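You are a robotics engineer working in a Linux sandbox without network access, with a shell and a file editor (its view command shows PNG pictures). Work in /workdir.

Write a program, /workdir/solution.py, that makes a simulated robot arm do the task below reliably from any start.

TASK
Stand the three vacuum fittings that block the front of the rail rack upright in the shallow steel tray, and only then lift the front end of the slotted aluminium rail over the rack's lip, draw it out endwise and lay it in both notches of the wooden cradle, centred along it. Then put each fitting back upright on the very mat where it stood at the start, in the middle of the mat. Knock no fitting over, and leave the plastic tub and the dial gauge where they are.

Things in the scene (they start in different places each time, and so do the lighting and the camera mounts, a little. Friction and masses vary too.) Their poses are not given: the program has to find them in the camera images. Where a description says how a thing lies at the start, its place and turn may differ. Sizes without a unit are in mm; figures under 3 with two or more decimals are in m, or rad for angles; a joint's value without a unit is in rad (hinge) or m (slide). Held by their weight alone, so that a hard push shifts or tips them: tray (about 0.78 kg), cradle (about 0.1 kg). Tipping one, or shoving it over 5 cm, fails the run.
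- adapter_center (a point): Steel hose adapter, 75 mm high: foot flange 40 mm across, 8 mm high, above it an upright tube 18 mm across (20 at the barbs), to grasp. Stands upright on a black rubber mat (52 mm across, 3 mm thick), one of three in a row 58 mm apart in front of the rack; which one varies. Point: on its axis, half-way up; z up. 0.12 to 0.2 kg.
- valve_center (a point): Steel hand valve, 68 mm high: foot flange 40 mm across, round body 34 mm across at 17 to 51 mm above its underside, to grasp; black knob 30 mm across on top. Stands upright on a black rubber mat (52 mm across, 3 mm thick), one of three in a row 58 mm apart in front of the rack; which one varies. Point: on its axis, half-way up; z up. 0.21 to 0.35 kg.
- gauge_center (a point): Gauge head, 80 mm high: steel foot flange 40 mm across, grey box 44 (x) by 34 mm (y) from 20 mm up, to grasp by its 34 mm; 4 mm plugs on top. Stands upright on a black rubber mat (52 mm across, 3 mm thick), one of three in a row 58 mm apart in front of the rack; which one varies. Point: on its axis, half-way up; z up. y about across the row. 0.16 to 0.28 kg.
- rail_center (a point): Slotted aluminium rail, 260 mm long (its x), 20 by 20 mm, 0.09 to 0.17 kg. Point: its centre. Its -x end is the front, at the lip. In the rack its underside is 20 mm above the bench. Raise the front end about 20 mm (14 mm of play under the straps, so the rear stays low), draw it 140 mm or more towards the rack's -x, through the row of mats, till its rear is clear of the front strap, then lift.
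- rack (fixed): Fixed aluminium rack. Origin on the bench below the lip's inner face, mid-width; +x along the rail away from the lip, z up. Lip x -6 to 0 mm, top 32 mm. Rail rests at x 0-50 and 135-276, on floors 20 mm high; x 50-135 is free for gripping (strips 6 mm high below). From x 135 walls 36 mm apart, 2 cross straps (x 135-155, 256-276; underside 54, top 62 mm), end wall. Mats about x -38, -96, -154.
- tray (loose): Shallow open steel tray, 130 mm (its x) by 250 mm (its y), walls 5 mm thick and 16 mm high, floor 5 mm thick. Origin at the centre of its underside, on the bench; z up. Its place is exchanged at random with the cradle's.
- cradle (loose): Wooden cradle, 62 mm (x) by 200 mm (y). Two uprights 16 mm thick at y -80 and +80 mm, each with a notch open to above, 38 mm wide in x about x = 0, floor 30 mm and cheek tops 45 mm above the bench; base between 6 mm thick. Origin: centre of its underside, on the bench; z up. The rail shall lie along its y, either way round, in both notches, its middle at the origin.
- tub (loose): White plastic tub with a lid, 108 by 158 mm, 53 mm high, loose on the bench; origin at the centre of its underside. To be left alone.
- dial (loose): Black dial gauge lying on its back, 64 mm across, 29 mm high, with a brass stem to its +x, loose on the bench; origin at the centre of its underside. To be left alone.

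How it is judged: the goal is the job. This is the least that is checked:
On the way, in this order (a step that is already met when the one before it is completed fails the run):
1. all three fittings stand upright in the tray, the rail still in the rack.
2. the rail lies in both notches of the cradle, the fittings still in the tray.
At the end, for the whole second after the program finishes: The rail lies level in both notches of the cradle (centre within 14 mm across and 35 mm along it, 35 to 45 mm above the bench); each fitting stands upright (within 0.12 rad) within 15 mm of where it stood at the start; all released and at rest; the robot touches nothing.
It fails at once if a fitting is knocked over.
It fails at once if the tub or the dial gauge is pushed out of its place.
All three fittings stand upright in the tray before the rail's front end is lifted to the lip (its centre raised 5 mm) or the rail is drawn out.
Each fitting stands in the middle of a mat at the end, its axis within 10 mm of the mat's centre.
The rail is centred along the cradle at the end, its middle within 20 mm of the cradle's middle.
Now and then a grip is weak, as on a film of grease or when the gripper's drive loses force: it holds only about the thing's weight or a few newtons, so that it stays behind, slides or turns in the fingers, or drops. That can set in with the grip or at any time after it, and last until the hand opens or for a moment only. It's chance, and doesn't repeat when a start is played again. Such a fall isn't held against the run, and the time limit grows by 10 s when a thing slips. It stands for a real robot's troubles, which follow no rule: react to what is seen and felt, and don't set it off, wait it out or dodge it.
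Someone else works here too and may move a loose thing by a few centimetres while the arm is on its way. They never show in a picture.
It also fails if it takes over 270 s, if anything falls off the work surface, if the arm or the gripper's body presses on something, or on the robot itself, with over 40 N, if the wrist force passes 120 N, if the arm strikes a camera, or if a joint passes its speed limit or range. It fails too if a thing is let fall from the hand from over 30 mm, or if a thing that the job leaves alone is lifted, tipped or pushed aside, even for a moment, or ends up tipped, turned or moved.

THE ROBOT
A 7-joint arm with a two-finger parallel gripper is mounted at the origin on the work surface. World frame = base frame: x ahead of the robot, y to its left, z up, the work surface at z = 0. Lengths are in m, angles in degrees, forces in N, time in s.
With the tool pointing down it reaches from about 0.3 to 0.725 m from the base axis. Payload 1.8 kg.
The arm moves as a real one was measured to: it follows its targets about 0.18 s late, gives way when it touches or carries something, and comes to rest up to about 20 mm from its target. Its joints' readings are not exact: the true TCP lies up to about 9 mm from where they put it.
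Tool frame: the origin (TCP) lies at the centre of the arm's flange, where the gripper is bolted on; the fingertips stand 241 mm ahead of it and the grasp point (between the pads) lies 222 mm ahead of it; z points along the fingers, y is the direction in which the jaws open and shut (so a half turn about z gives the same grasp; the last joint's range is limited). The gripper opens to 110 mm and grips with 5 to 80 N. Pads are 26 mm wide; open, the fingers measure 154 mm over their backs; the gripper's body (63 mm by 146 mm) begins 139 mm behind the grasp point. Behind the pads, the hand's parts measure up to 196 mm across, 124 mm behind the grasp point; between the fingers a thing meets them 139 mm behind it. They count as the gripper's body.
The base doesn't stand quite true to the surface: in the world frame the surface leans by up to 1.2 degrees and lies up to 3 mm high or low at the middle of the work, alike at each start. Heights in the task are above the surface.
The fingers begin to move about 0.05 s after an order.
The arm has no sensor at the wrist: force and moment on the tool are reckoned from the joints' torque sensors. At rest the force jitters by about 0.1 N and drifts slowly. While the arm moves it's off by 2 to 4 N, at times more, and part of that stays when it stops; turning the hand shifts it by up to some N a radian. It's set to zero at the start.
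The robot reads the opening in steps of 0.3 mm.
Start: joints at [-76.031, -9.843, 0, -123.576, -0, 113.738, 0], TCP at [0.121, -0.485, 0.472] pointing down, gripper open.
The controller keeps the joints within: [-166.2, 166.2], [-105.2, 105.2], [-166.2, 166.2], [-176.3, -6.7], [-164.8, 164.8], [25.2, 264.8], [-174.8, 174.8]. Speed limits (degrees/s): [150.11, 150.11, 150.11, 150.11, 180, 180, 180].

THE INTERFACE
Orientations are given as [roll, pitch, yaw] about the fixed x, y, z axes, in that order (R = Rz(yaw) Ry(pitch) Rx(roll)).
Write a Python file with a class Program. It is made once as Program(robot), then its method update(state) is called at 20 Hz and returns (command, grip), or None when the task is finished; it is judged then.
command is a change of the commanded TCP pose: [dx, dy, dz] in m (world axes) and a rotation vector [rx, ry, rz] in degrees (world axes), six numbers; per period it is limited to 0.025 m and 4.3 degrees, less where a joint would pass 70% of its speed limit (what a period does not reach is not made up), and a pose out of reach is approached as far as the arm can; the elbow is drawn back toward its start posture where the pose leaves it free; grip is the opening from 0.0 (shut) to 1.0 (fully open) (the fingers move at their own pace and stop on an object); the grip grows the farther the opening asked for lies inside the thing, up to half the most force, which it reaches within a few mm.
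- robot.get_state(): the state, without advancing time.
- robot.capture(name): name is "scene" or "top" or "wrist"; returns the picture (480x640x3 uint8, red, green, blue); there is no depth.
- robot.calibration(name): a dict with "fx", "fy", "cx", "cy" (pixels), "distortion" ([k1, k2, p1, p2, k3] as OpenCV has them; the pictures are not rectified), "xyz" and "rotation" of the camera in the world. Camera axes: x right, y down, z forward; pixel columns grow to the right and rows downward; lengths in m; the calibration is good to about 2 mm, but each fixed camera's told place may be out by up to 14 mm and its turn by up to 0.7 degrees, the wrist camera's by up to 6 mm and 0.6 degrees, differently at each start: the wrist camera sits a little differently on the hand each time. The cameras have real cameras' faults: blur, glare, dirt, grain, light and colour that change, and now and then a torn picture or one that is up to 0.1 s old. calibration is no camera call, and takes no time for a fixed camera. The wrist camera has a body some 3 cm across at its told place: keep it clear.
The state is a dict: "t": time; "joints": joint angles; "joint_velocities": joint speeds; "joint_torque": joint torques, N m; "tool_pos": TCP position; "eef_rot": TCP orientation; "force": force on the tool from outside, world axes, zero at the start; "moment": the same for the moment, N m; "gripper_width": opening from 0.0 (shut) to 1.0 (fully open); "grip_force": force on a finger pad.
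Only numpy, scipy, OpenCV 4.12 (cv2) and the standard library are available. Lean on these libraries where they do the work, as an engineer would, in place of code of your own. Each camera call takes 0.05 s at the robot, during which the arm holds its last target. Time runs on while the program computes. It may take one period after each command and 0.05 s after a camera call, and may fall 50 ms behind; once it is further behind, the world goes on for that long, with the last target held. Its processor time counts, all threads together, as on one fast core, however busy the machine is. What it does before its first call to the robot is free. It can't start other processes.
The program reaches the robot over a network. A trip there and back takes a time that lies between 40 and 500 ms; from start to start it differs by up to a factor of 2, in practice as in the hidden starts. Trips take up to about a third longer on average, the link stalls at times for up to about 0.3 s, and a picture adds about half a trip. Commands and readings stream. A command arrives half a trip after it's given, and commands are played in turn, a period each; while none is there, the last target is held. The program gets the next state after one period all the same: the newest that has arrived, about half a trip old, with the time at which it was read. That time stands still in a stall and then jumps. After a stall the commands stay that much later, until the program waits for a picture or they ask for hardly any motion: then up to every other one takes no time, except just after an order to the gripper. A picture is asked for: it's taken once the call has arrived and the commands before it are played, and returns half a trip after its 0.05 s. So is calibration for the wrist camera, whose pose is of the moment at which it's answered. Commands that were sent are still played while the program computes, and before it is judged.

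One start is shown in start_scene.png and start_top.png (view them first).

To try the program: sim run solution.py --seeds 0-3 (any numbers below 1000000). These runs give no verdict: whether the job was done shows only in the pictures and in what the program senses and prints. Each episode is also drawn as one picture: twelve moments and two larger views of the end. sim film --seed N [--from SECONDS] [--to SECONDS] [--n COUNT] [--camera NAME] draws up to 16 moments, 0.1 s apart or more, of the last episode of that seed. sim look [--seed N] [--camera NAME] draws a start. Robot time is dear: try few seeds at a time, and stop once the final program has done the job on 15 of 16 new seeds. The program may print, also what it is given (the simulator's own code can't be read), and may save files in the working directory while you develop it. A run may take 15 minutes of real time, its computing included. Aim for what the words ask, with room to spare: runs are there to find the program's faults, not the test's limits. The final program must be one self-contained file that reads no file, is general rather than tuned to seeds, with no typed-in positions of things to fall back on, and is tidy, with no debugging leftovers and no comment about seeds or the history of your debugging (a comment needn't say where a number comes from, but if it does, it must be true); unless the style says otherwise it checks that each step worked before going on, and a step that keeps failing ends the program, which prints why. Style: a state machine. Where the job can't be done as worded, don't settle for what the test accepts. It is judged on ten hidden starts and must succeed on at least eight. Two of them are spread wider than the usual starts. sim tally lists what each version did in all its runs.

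View /workdir/start_scene.png

View /workdir/start_top.png

```bash
cd /workdir; ls -la; sim --help; sim run --help; sim look --help; sim film --help; nproc; python3 -V
```

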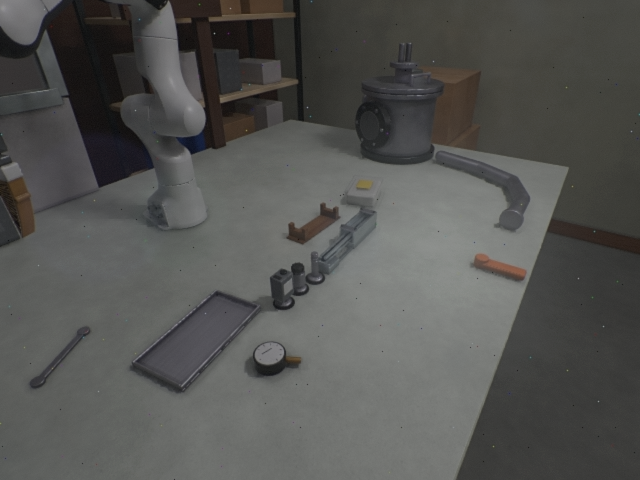

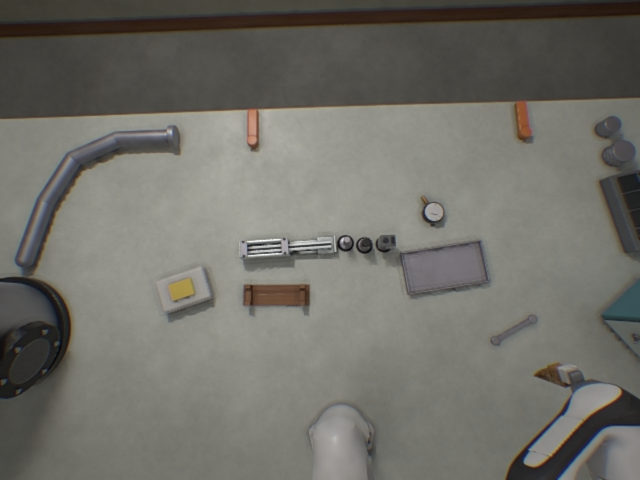

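```text
total 628
drwxr-xr-x  3 agent agent   4096 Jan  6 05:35 .
drwxr-xr-x 23 root  root    4096 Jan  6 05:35 ..
drwxr-xr-x  2 agent agent   4096 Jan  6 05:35 pics
-rw-r--r--  1 agent agent 340341 Jan  1  1970 start_scene.png
-rw-r--r--  1 agent agent 286093 Jan  1  1970 start_top.png
usage: sim [-h] {run,look,film,tally} ...

positional arguments:
  {run,look,film,tally}

options:
  -h, --help            show this help message and exit
usage: sim run [-h] [--seeds SEEDS] [--film] program

positional arguments:
  program

options:
  -h, --help     show this help message and exit
  --seeds SEEDS
  --film
usage: sim look [-h] [--seed SEED] [--camera CAMERA]

options:
  -h, --help       show this help message and exit
  --seed SEED
  --camera CAMERA
usage: sim film [-h] [--seed SEED] [--from START] [--to STOP] [--n N]
                [--camera CAMERA]

options:
  -h, --help       show this help message and exit
  --seed SEED
  --from START
  --to STOP
  --n N
  --camera CAMERA
4
Python 3.13.15
```

```bash
cd /workdir; sim tally; for s in 0 1 2 3 4 5; do sim look --seed $s --camera top; done; sim look --seed 0 --camera wrist; sim look --seed 1; ls -la pics
```

```text
no runs yet
picture: /workdir/pics/look_1.png
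picture: /workdir/pics/look_2.png
picture: /workdir/pics/look_3.png
picture: /workdir/pics/look_4.png
picture: /workdir/pics/look_5.png
picture: /workdir/pics/look_6.png
picture: /workdir/pics/look_7.png
picture: /workdir/pics/look_8.png
total 2484
drwxr-xr-x 2 agent agent   4096 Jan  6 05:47 .
drwxr-xr-x 3 agent agent   4096 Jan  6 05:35 ..
-rw-r--r-- 1 agent agent 280801 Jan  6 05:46 look_1.png
-rw-r--r-- 1 agent agent 284454 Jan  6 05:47 look_2.png
-rw-r--r-- 1 agent agent 400429 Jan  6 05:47 look_3.png
-rw-r--r-- 1 agent agent 310426 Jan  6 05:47 look_4.png
-rw-r--r-- 1 agent agent 282834 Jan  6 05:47 look_5.png
-rw-r--r-- 1 agent agent 286089 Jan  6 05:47 look_6.png
-rw-r--r-- 1 agent agent 323095 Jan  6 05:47 look_7.png
-rw-r--r-- 1 agent agent 353919 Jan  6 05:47 look_8.png
```

```bash
cd /workdir; python3 -c "
import cv2,numpy as np
I=[cv2.imread(f'pics/look_{i}.png') for i in range(1,9)]
print([i.shape for i in I])
cv2.imwrite('m.png',np.vstack([np.hstack(I[0:3]),np.hstack(I[3:6]),np.hstack([I[6],I[7],I[7]*0])]))"
```

View /workdir/m.png

```text
[(480, 640, 3), (480, 640, 3), (480, 640, 3), (480, 640, 3), (480, 640, 3), (480, 640, 3), (480, 640, 3), (480, 640, 3)]
```

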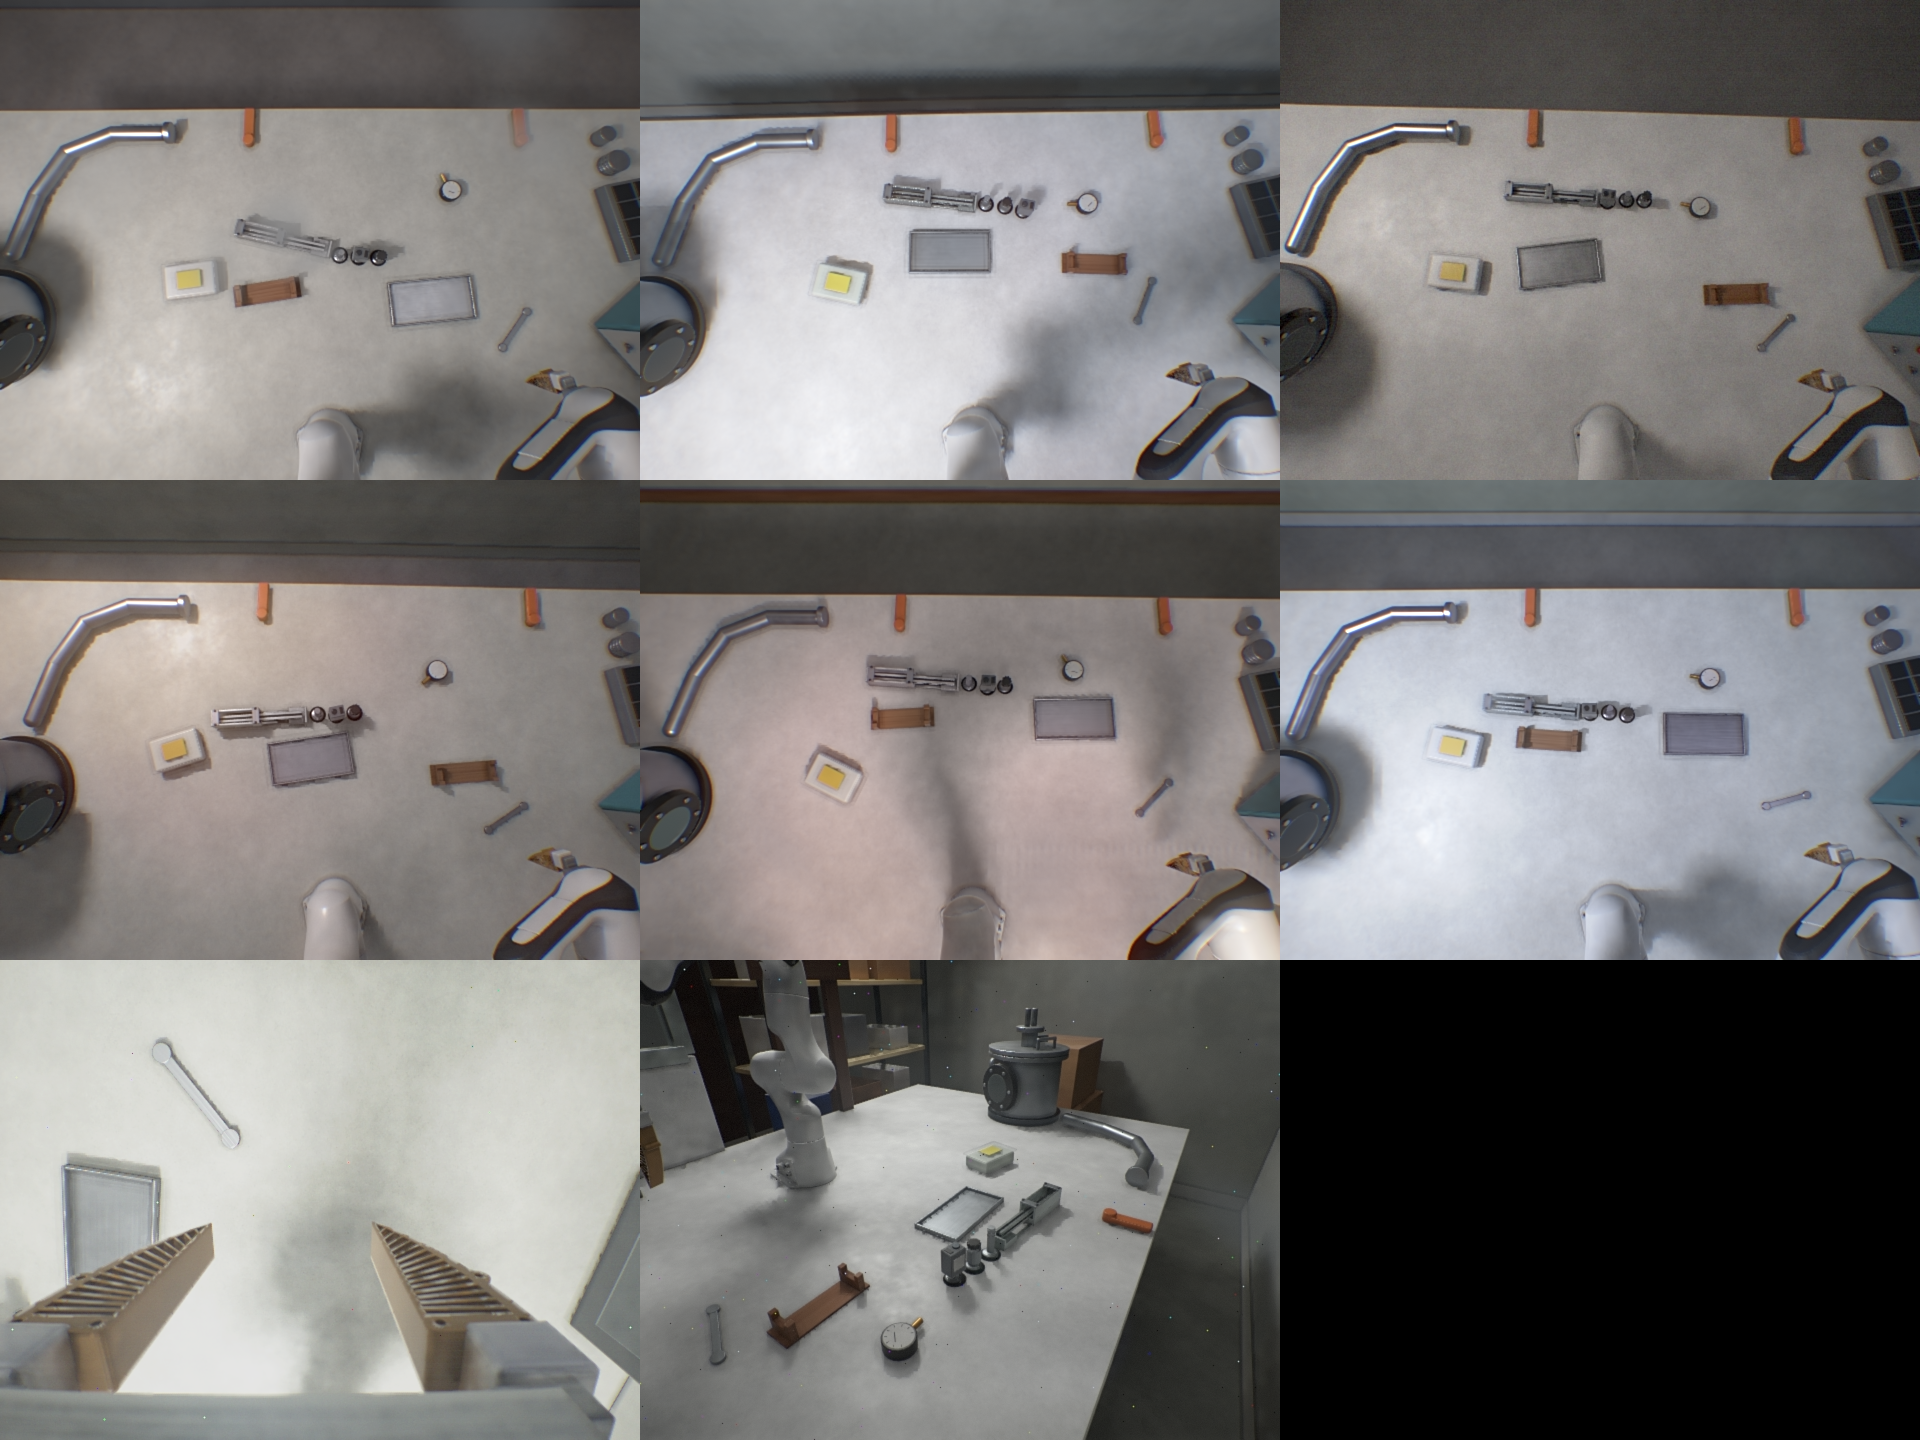

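```bash
cd /workdir; mkdir -p d; cat > p0.py <<'E'
import numpy as np, pickle, time
class Program:
    def __init__(s,r):
        s.r=r
        st=r.get_state(); print(st)
        D={}
        for n in ('top','scene','wrist'):
            c=r.calibration(n); print(n,c); D[n]=(c,[r.capture(n) for _ in range(2)]); print(r.get_state()['t'])
        D['st']=st
        pickle.dump(D,open('d/start_%d.pk'%(int(abs(D['top'][0]['xyz'][0])*1e7)%100000),'wb'))
    def update(s,st): return None
E
sim run p0.py --seeds 0-1; ls d pics
```

```text
seed 0: ran (3.81 s)
  peaks (forces smoothed over 0.04 s; joint_speed as a share of its limit): {'wrist_N': 0.09, 'joint_speed': 0.0}
  printed:
    {'t': 0.0, 'joints': array([-7.60314784e+01, -9.77441285e+00,  4.24127669e-04, -1.23720769e+02,
           -1.35381381e-05,  1.13735756e+02,  2.56353099e-04]), 'joint_velocities': array([-0.20847089, -0.10369788, -0.17924805, -0.01936273,  0.10993777,
            0.30778048,  0.04148835]), 'joint_torque': array([ -0.24290507, -27.49833443,  -0.35272042,  25.57907979,
             0.73348151,   2.76737734,   0.13856615]), 'tool_pos': array([ 0.12062424, -0.48491649,  0.47063665]), 'eef_rot': array([179.99991468,   0.21059995, -76.03131164]), 'force': array([0., 0., 0.]), 'moment': array([-0.00193227, -0.00124986, -0.00290644]), 'grip_force': 0.0, 'gripper_width': 0.9995113122171946}
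    top {'fx': 391.42, 'fy': 390.97, 'cx': 319.06, 'cy': 238.53, 'distortion': array([-0.05472,  0.0615 ,  0.0004 ,  0.00075, -0.02051]), 'xyz': array([0.35919976, 0.03004787, 1.18592528]), 'rotation': array([-1.69769802e+02,  3.73181056e-04, -9.07444586e+01])}
    0.625
    scene {'fx': 390.7, 'fy': 390.15, 'cx': 324.14, 'cy': 242.49, 'distortion': array([-0.05513,  0.06234, -0.00062,  0.00087, -0.02063]), 'xyz': array([ 1.00460768, -0.69457571,  0.61090946]), 'rotation': array([-122.25424618,   -0.38514591,   32.15541336])}
    1.3917
    wrist {'fx': 333.73333333333335, 'fy': 338.46666666666664, 'cx': 319.5, 'cy': 239.5, 'distortion': array([-0.0428, -0.001 ,  0.    ,  0.    ,  0.    ]), 'xyz': array([ 0.11894497, -0.56366626,  0.44979915]), 'rotation': array([ 1.66358292e+02,  2.22541531e-02, -1.66014182e+02])}
    2.3833
seed 1: ran (5.43 s)
  peaks (forces smoothed over 0.04 s; joint_speed as a share of its limit): {'wrist_N': 0.09, 'joint_speed': 0.0}
  printed:
    {'t': 0.0, 'joints': array([-7.60313149e+01, -9.77426296e+00,  1.96036116e-04, -1.23720932e+02,
            3.26640529e-05,  1.13736189e+02, -6.69246977e-05]), 'joint_velocities': array([-0.17661233, -0.02278856,  0.23640867,  0.16911092,  0.13728537,
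            0.14240971,  0.10390507]), 'joint_torque': array([ -0.23274322, -27.42272065,  -0.31637011,  25.66908955,
             0.80083732,   2.79641833,   0.13738224]), 'tool_pos': array([ 0.12062384, -0.48491725,  0.47063467]), 'eef_rot': array([179.99999682,   0.21048003, -76.03106804]), 'force': array([0., 0., 0.]), 'moment': array([ 0.0028681 , -0.00656209,  0.00194146]), 'grip_force': 0.0, 'gripper_width': 0.9995113122171946}
    top {'fx': 391.42, 'fy': 390.97, 'cx': 319.06, 'cy': 238.53, 'distortion': array([-0.05472,  0.0615 ,  0.0004 ,  0.00075, -0.02051]), 'xyz': array([0.3317083 , 0.0436249 , 1.20047585]), 'rotation': array([-169.25343148,    0.6208088 ,  -91.11867913])}
    1.0167
    scene {'fx': 390.7, 'fy': 390.15, 'cx': 324.14, 'cy': 242.49, 'distortion': array([-0.05513,  0.06234, -0.00062,  0.00087, -0.02063]), 'xyz': array([ 1.01114905, -0.71360429,  0.56489306]), 'rotation': array([-120.08736078,   -0.95172668,   31.80398994])}
    2.275
    wrist {'fx': 333.73333333333335, 'fy': 338.46666666666664, 'cx': 319.5, 'cy': 239.5, 'distortion': array([-0.0428, -0.001 ,  0.    ,  0.    ,  0.    ]), 'xyz': array([ 0.11894834, -0.56366579,  0.4497982 ]), 'rotation': array([ 1.66358296e+02,  2.22528693e-02, -1.66014159e+02])}
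    3.95
2 run
d:
start_17083.pk
start_91997.pk

pics:
look_1.png
look_2.png
look_3.png
look_4.png
look_5.png
look_6.png
look_7.png
look_8.png
```

```bash
cd /workdir; mv d/start_91997.pk d/s0.pk; mv d/start_17083.pk d/s1.pk; cat > t.py <<'E'
import pickle,numpy as np,cv2
from scipy.spatial.transform import Rotation as Ro
np.set_printoptions(precision=4,suppress=True)
ims=[]
for f,px in (('s0',[(340,255),(359,256),(378,258),(237,230),(432,300),(267,291)]),('s1',[(346,204),(366,206),(385,209),(245,192),(311,251),(454,263)])):
    D=pickle.load(open(f'd/{f}.pk','rb'))
    c,I=D['top']; K=np.array([[c['fx'],0,c['cx']],[0,c['fy'],c['cy']],[0,0,1]])
    R=Ro.from_euler('xyz',c['rotation'],degrees=True).as_matrix()
    u=cv2.undistortPoints(np.array(px,float)[:,None],K,c['distortion'])[:,0]
    d=np.c_[u,np.ones(len(u))]@R.T
    print(c['xyz']+d*((0.02-c['xyz'][2])/d[:,2:]))
    st=D['st'];Rt=Ro.from_euler('xyz',st['eef_rot'],degrees=True)
    c=D['wrist'][0]
    print(Rt.inv().apply(c['xyz']-st['tool_pos']),(Rt.inv()*Ro.from_euler('xyz',c['rotation'],degrees=True)).as_euler('xyz',degrees=True))
    ims.append(np.hstack([cv2.resize(I[0][150:350,200:520],None,fx=3,fy=3,interpolation=cv2.INTER_CUBIC),cv2.resize(D['wrist'][1][0][230:430,140:460],None,fx=3,fy=3,interpolation=cv2.INTER_CUBIC)]))
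cv2.imwrite('m.png',np.vstack(ims)[...,::-1])
E
python3 t.py
```

View /workdir/m.png

```text
[[ 0.5184 -0.0349  0.02  ]
 [ 0.5147 -0.0919  0.02  ]
 [ 0.5078 -0.1489  0.02  ]
 [ 0.5993  0.277   0.02  ]
 [ 0.3804 -0.3041  0.02  ]
 [ 0.4136  0.1835  0.02  ]]
[0.0761 0.0206 0.0206] [-13.4311  -0.0223  89.9828]
[[ 0.664  -0.0342  0.02  ]
 [ 0.6562 -0.0963  0.02  ]
 [ 0.6452 -0.155   0.02  ]
 [ 0.7107  0.2829  0.02  ]
 [ 0.5177  0.0774  0.02  ]
 [ 0.4714 -0.3563  0.02  ]]
[0.0761 0.0206 0.0206] [-13.4312  -0.0222  89.983 ]
```

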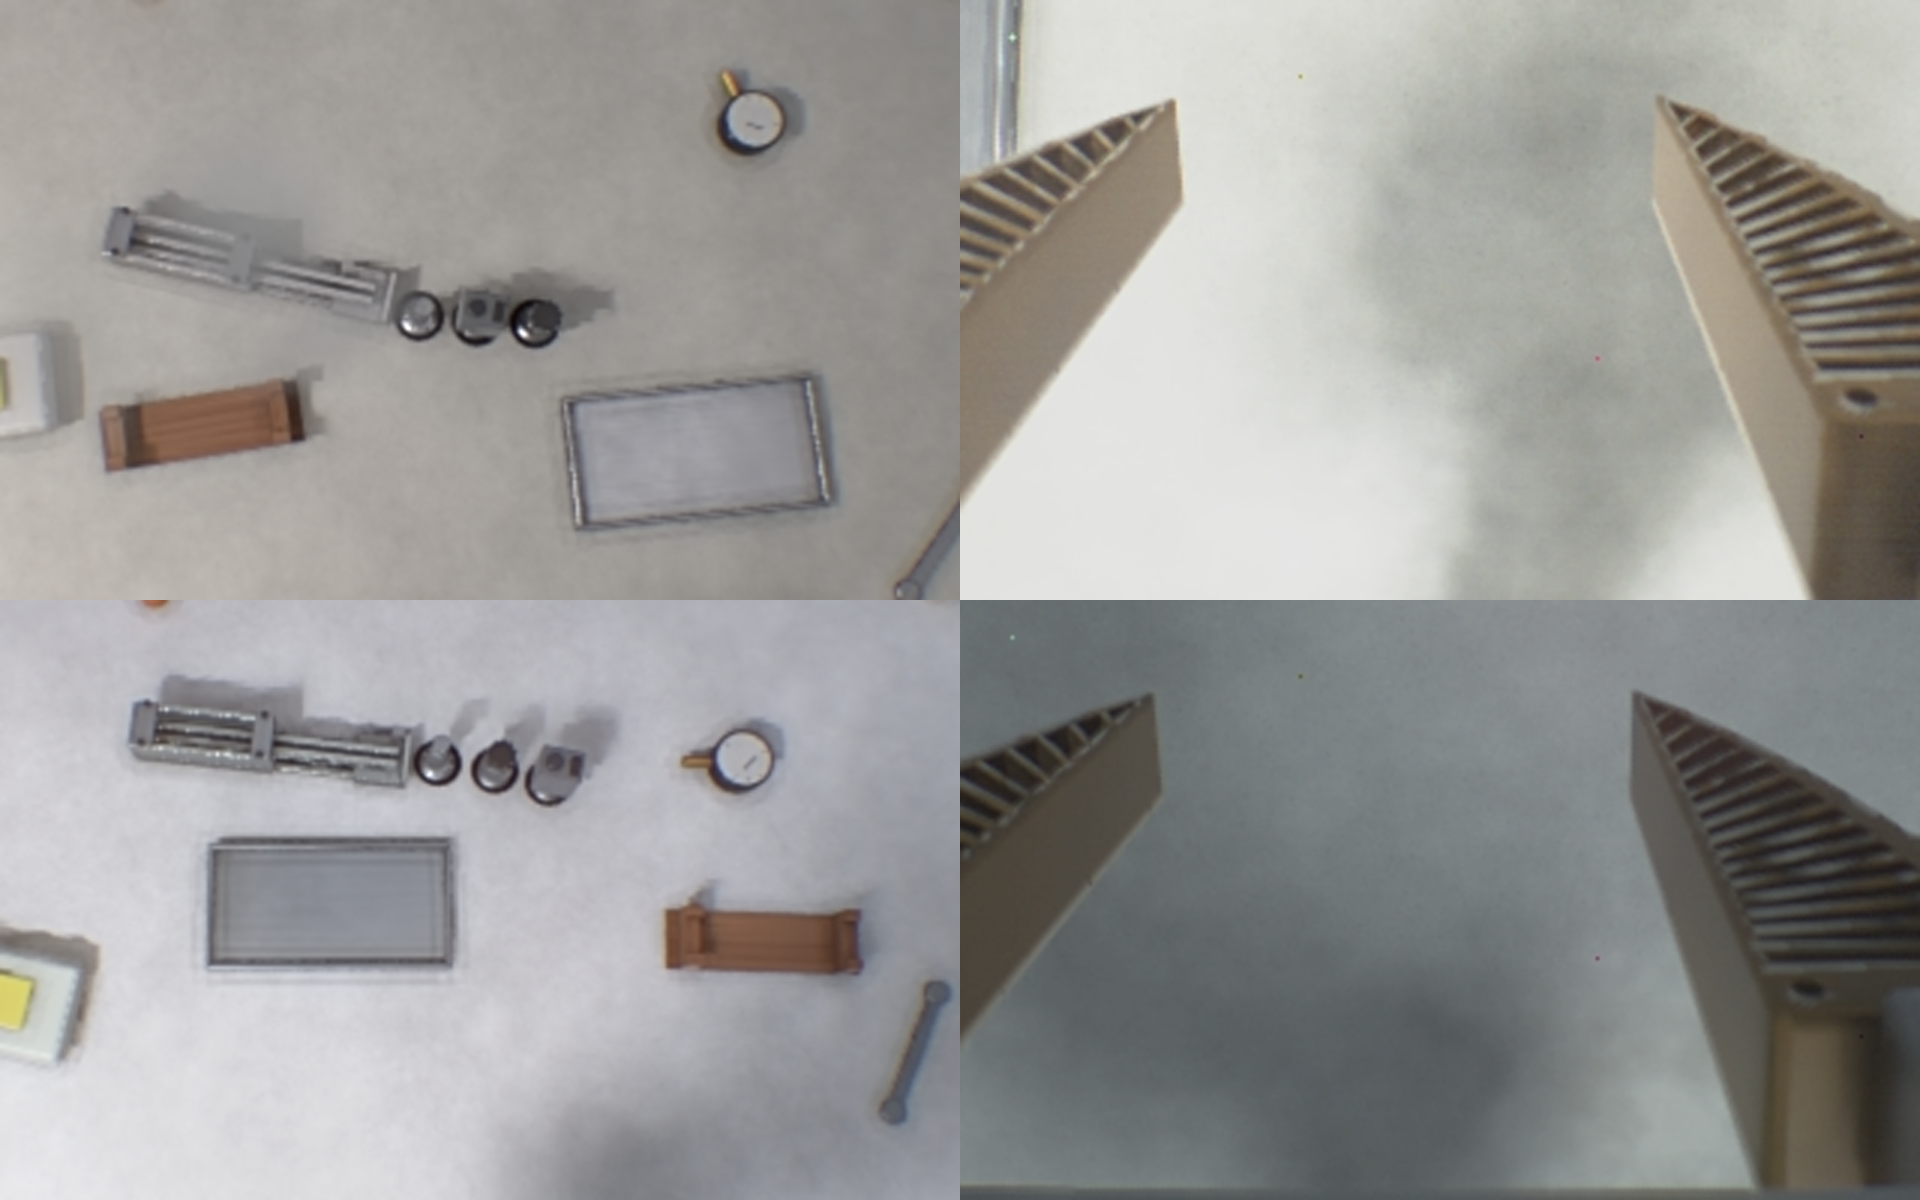

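```bash
cd /workdir; cat > p1.py <<'E'
import numpy as np, pickle
from scipy.spatial.transform import Rotation as Ro
def down(yaw): return Ro.from_euler('xyz',[180,0,yaw],degrees=True)
class Program:
    def __init__(s,r):
        s.r=r; s.st=r.get_state()
        s.k=0 if r.calibration('top')['xyz'][0]>0.35 else 1
        s.p=np.array([0.121,-0.485,0.472]); s.R=down(-76.031); s.g=1.0
        s.log=[]; s.pics=[]; s.gen=s.run()
    def move(s,p,R,T):
        p0,R0=s.p.copy(),s.R; rv=(R*R0.inv()).as_rotvec(); n=int(T*20)
        for i in range(1,n+1):
            u=i/n;u=u**3*(10-15*u+6*u*u)
            q=p0+(p-p0)*u;Q=Ro.from_rotvec(rv*u)*R0
            c=np.r_[q-s.p,(Q*s.R.inv()).as_rotvec(degrees=True)];s.p=q;s.R=Q
            yield c
    def wait(s,T):
        for i in range(int(T*20)): yield np.zeros(6)
    def snap(s,n):
        I=s.r.capture('wrist'); s.pics.append((n,I,s.st,s.r.calibration('wrist')))
        print(n,round(s.st['t'],1),np.round((s.st['tool_pos']-s.p)*1e3,1),np.round((Ro.from_euler('xyz',s.st['eef_rot'],degrees=True)*s.R.inv()).as_rotvec(degrees=True),2),s.st['force'].round(1))
    def run(s):
        m,rk,tr,cr=[((.5147,-.092),(.545,.09),(.38,-.304),(.4136,.1835)),((.656,-.096),(.68,.09),(.5177,.0774),(.4714,-.356))][s.k]
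        s.snap('start')
        for g in (.6,.3,0,1):
            s.g=g; yield from s.wait(1.2); s.snap('g')
        for n,xy,z,yaw in [('tray',tr,.40,-90),('mats',m,.45,-100),('mats',m,.36,-100),('mats',(m[0],m[1]+.06),.36,-100),('mats',(m[0]-.08,m[1]+.06),.36,-100),('mats',m,.36,-30),('rack',rk,.36,-100),('rack',(rk[0],rk[1]+.12),.40,-100),('rack',(rk[0]-.12,rk[1]+.05),.36,-100),('cr',cr,.36,-90),('cr',(cr[0],cr[1]+.08),.40,-90)]:
            p=np.r_[xy,z]
            yield from s.move(p,down(yaw),1.2+np.linalg.norm(p-s.p)*3+(down(yaw)*s.R.inv()).magnitude()*.5); yield from s.wait(1.5); s.snap(n)
        for ax in range(3):
          for d in (1,1,1,1,-1,-1,-1,-1,-1,-1):
            yield from s.move(s.p+np.eye(3)[ax]*.002*d,s.R,.1); yield from s.wait(.5)
        pickle.dump((s.log,s.pics),open(f'd/p1_{s.k}.pk','wb'))
    def update(s,st):
        s.st=st; s.log.append((st,s.p.copy(),s.R.as_quat(),s.g))
        c=next(s.gen,None)
        return None if c is None else (c,s.g)
E
sim run p1.py --seeds 0-1
cat > t.py <<'E'
import pickle,numpy as np,cv2
for k in (0,1):
    log,P=pickle.load(open(f'd/p1_{k}.pk','rb'))
    I=[p[1] for p in P]; I=[I[3]]+I[5:]
    cv2.imwrite(f'm{k}.png',np.vstack([np.hstack(I[i:i+3]) for i in range(0,12,3)])[...,::-1])
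E
python3 t.py; python3 -c "import matplotlib"
```

View /workdir/m0.png

View /workdir/m1.png

```text
seed 0: ran (70.53 s)
  peaks (forces smoothed over 0.04 s; joint_speed as a share of its limit): {'wrist_N': 0.84, 'joint_speed': 0.39}
  printed:
    start 0.0 [-0.4  0.1 -1.4] [ 0.2   0.05 -0.  ] [0. 0. 0.]
    g 1.7 [-0.4  0.1 -1.4] [ 0.2   0.05 -0.  ] [ 0.1 -0.5  0.1]
    g 3.5 [-0.4  0.1 -1.4] [ 0.2   0.05 -0.  ] [ 0.4 -0.1 -0.2]
    g 5.4 [-0.4  0.1 -1.4] [ 0.2   0.05 -0.  ] [ 0.2 -0.2 -0.4]
    g 7.3 [-0.4  0.1 -1.4] [0.2  0.05 0.  ] [ 0.1  0.1 -0.5]
    tray 11.6 [-4.3  3.8 -2.7] [0.84 0.46 0.41] [-0.1  0.2 -1.2]
    mats 15.8 [-3.8  0.8 -5.5] [ 0.54 -0.67  0.39] [ 2.3 -1.5 -1. ]
    mats 19.4 [-0.3 -0.2 -2. ] [0.99 1.06 0.31] [ 2.5 -2.3 -0.9]
    mats 22.9 [ 4.6 -0.7 -5.7] [0.87 1.46 0.32] [ 3.3  0.5 -1.1]
    mats 26.6 [ 4.1  0.  -4.8] [ 0.39  1.6  -0.3 ] [ 2.2 -1.9  0.7]
    mats 30.8 [-3.9  2.3 -3.9] [ 0.05 -0.26 -0.85] [-5.9 -0.4  0.2]
    rack 35.5 [-4.3 -1.3 -4.6] [ 0.54 -0.43  0.42] [ 2.9 -1.5 -0.5]
    rack 39.4 [-3.7 -2.3 -5.1] [ 0.82 -0.19  0.36] [ 3.4 -0.3 -0.9]
    rack 43.1 [ 3.3  3.1 -5.2] [-0.61  1.55 -0.84] [ 3.3 -1.5 -1.4]
    cr 46.6 [ 0.  -1.1 -4.9] [-0.78  1.22 -0.81] [ 1.  -1.2 -1. ]
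    cr 50.2 [-2.6 -3.3 -5.4] [-0.12 -0.65  0.62] [ 1.6 -1.1 -0.5]
seed 1: ran (78.46 s)
  peaks (forces smoothed over 0.04 s; joint_speed as a share of its limit): {'wrist_N': 0.86, 'joint_speed': 0.37}
  printed:
    start 0.0 [-0.4  0.1 -1.4] [ 0.2   0.05 -0.  ] [0. 0. 0.]
    g 2.0 [-0.4  0.1 -1.4] [ 0.2   0.05 -0.  ] [-0.1  0.2  0.3]
    g 4.2 [-0.4  0.1 -1.4] [ 0.2   0.05 -0.  ] [-0.4  0.7  0.1]
    g 6.4 [-0.4  0.1 -1.4] [ 0.2   0.05 -0.  ] [-0.9  0.5  0.3]
    g 8.6 [-0.4  0.1 -1.4] [ 0.2   0.05 -0.  ] [-0.7  0.5  0.6]
    tray 14.4 [-5.5 -1.3 -3.1] [0.47 0.94 0.29] [-0.4  1.1 -0.6]
    mats 18.9 [-3.3  1.2 -5.4] [ 0.18 -0.44 -0.84] [-2.  -1.4  0.2]
    mats 22.9 [-0.2  0.6 -2.8] [-0.05  1.19 -0.72] [-1.4  0.4  0.9]
    mats 26.8 [ 4.4 -1.3 -6.2] [-0.2   1.28  0.66] [ 0.  -0.5 -0.9]
    mats 30.7 [ 4.8 -0.2 -6.1] [-0.57  1.46  0.39] [-1.5  0.1 -0.8]
    mats 35.3 [-3.9  1.9 -4.1] [ 0.18 -0.67 -0.88] [1.8 4.  1.3]
    rack 40.2 [-4.4 -1.  -4.4] [-0.58 -0.5   0.75] [-2.1  0.3 -0. ]
    rack 44.3 [-3.4 -2.5 -4.8] [ 0.61 -0.17  0.43] [-0.2 -1.  -0.8]
    rack 48.5 [ 4.   4.2 -6.2] [-0.29  1.43 -0.83] [-0.1 -1.   1.1]
    cr 53.7 [-2.   3.6 -4.9] [-0.61 -0.25 -0.42] [-2.3  0.5  0.3]
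    cr 57.7 [ 5.4 -3.3 -6.9] [ 0.55 -0.51  0.36] [-0.1  1.4  0.8]
seed 0 drawn, picture: /workdir/pics/film_4_0.png
seed 1 drawn, picture: /workdir/pics/film_4_1.png
2 run
Traceback (most recent call last):
  File "<string>", line 1, in <module>
    import matplotlib
ModuleNotFoundError: No module named 'matplotlib'
```

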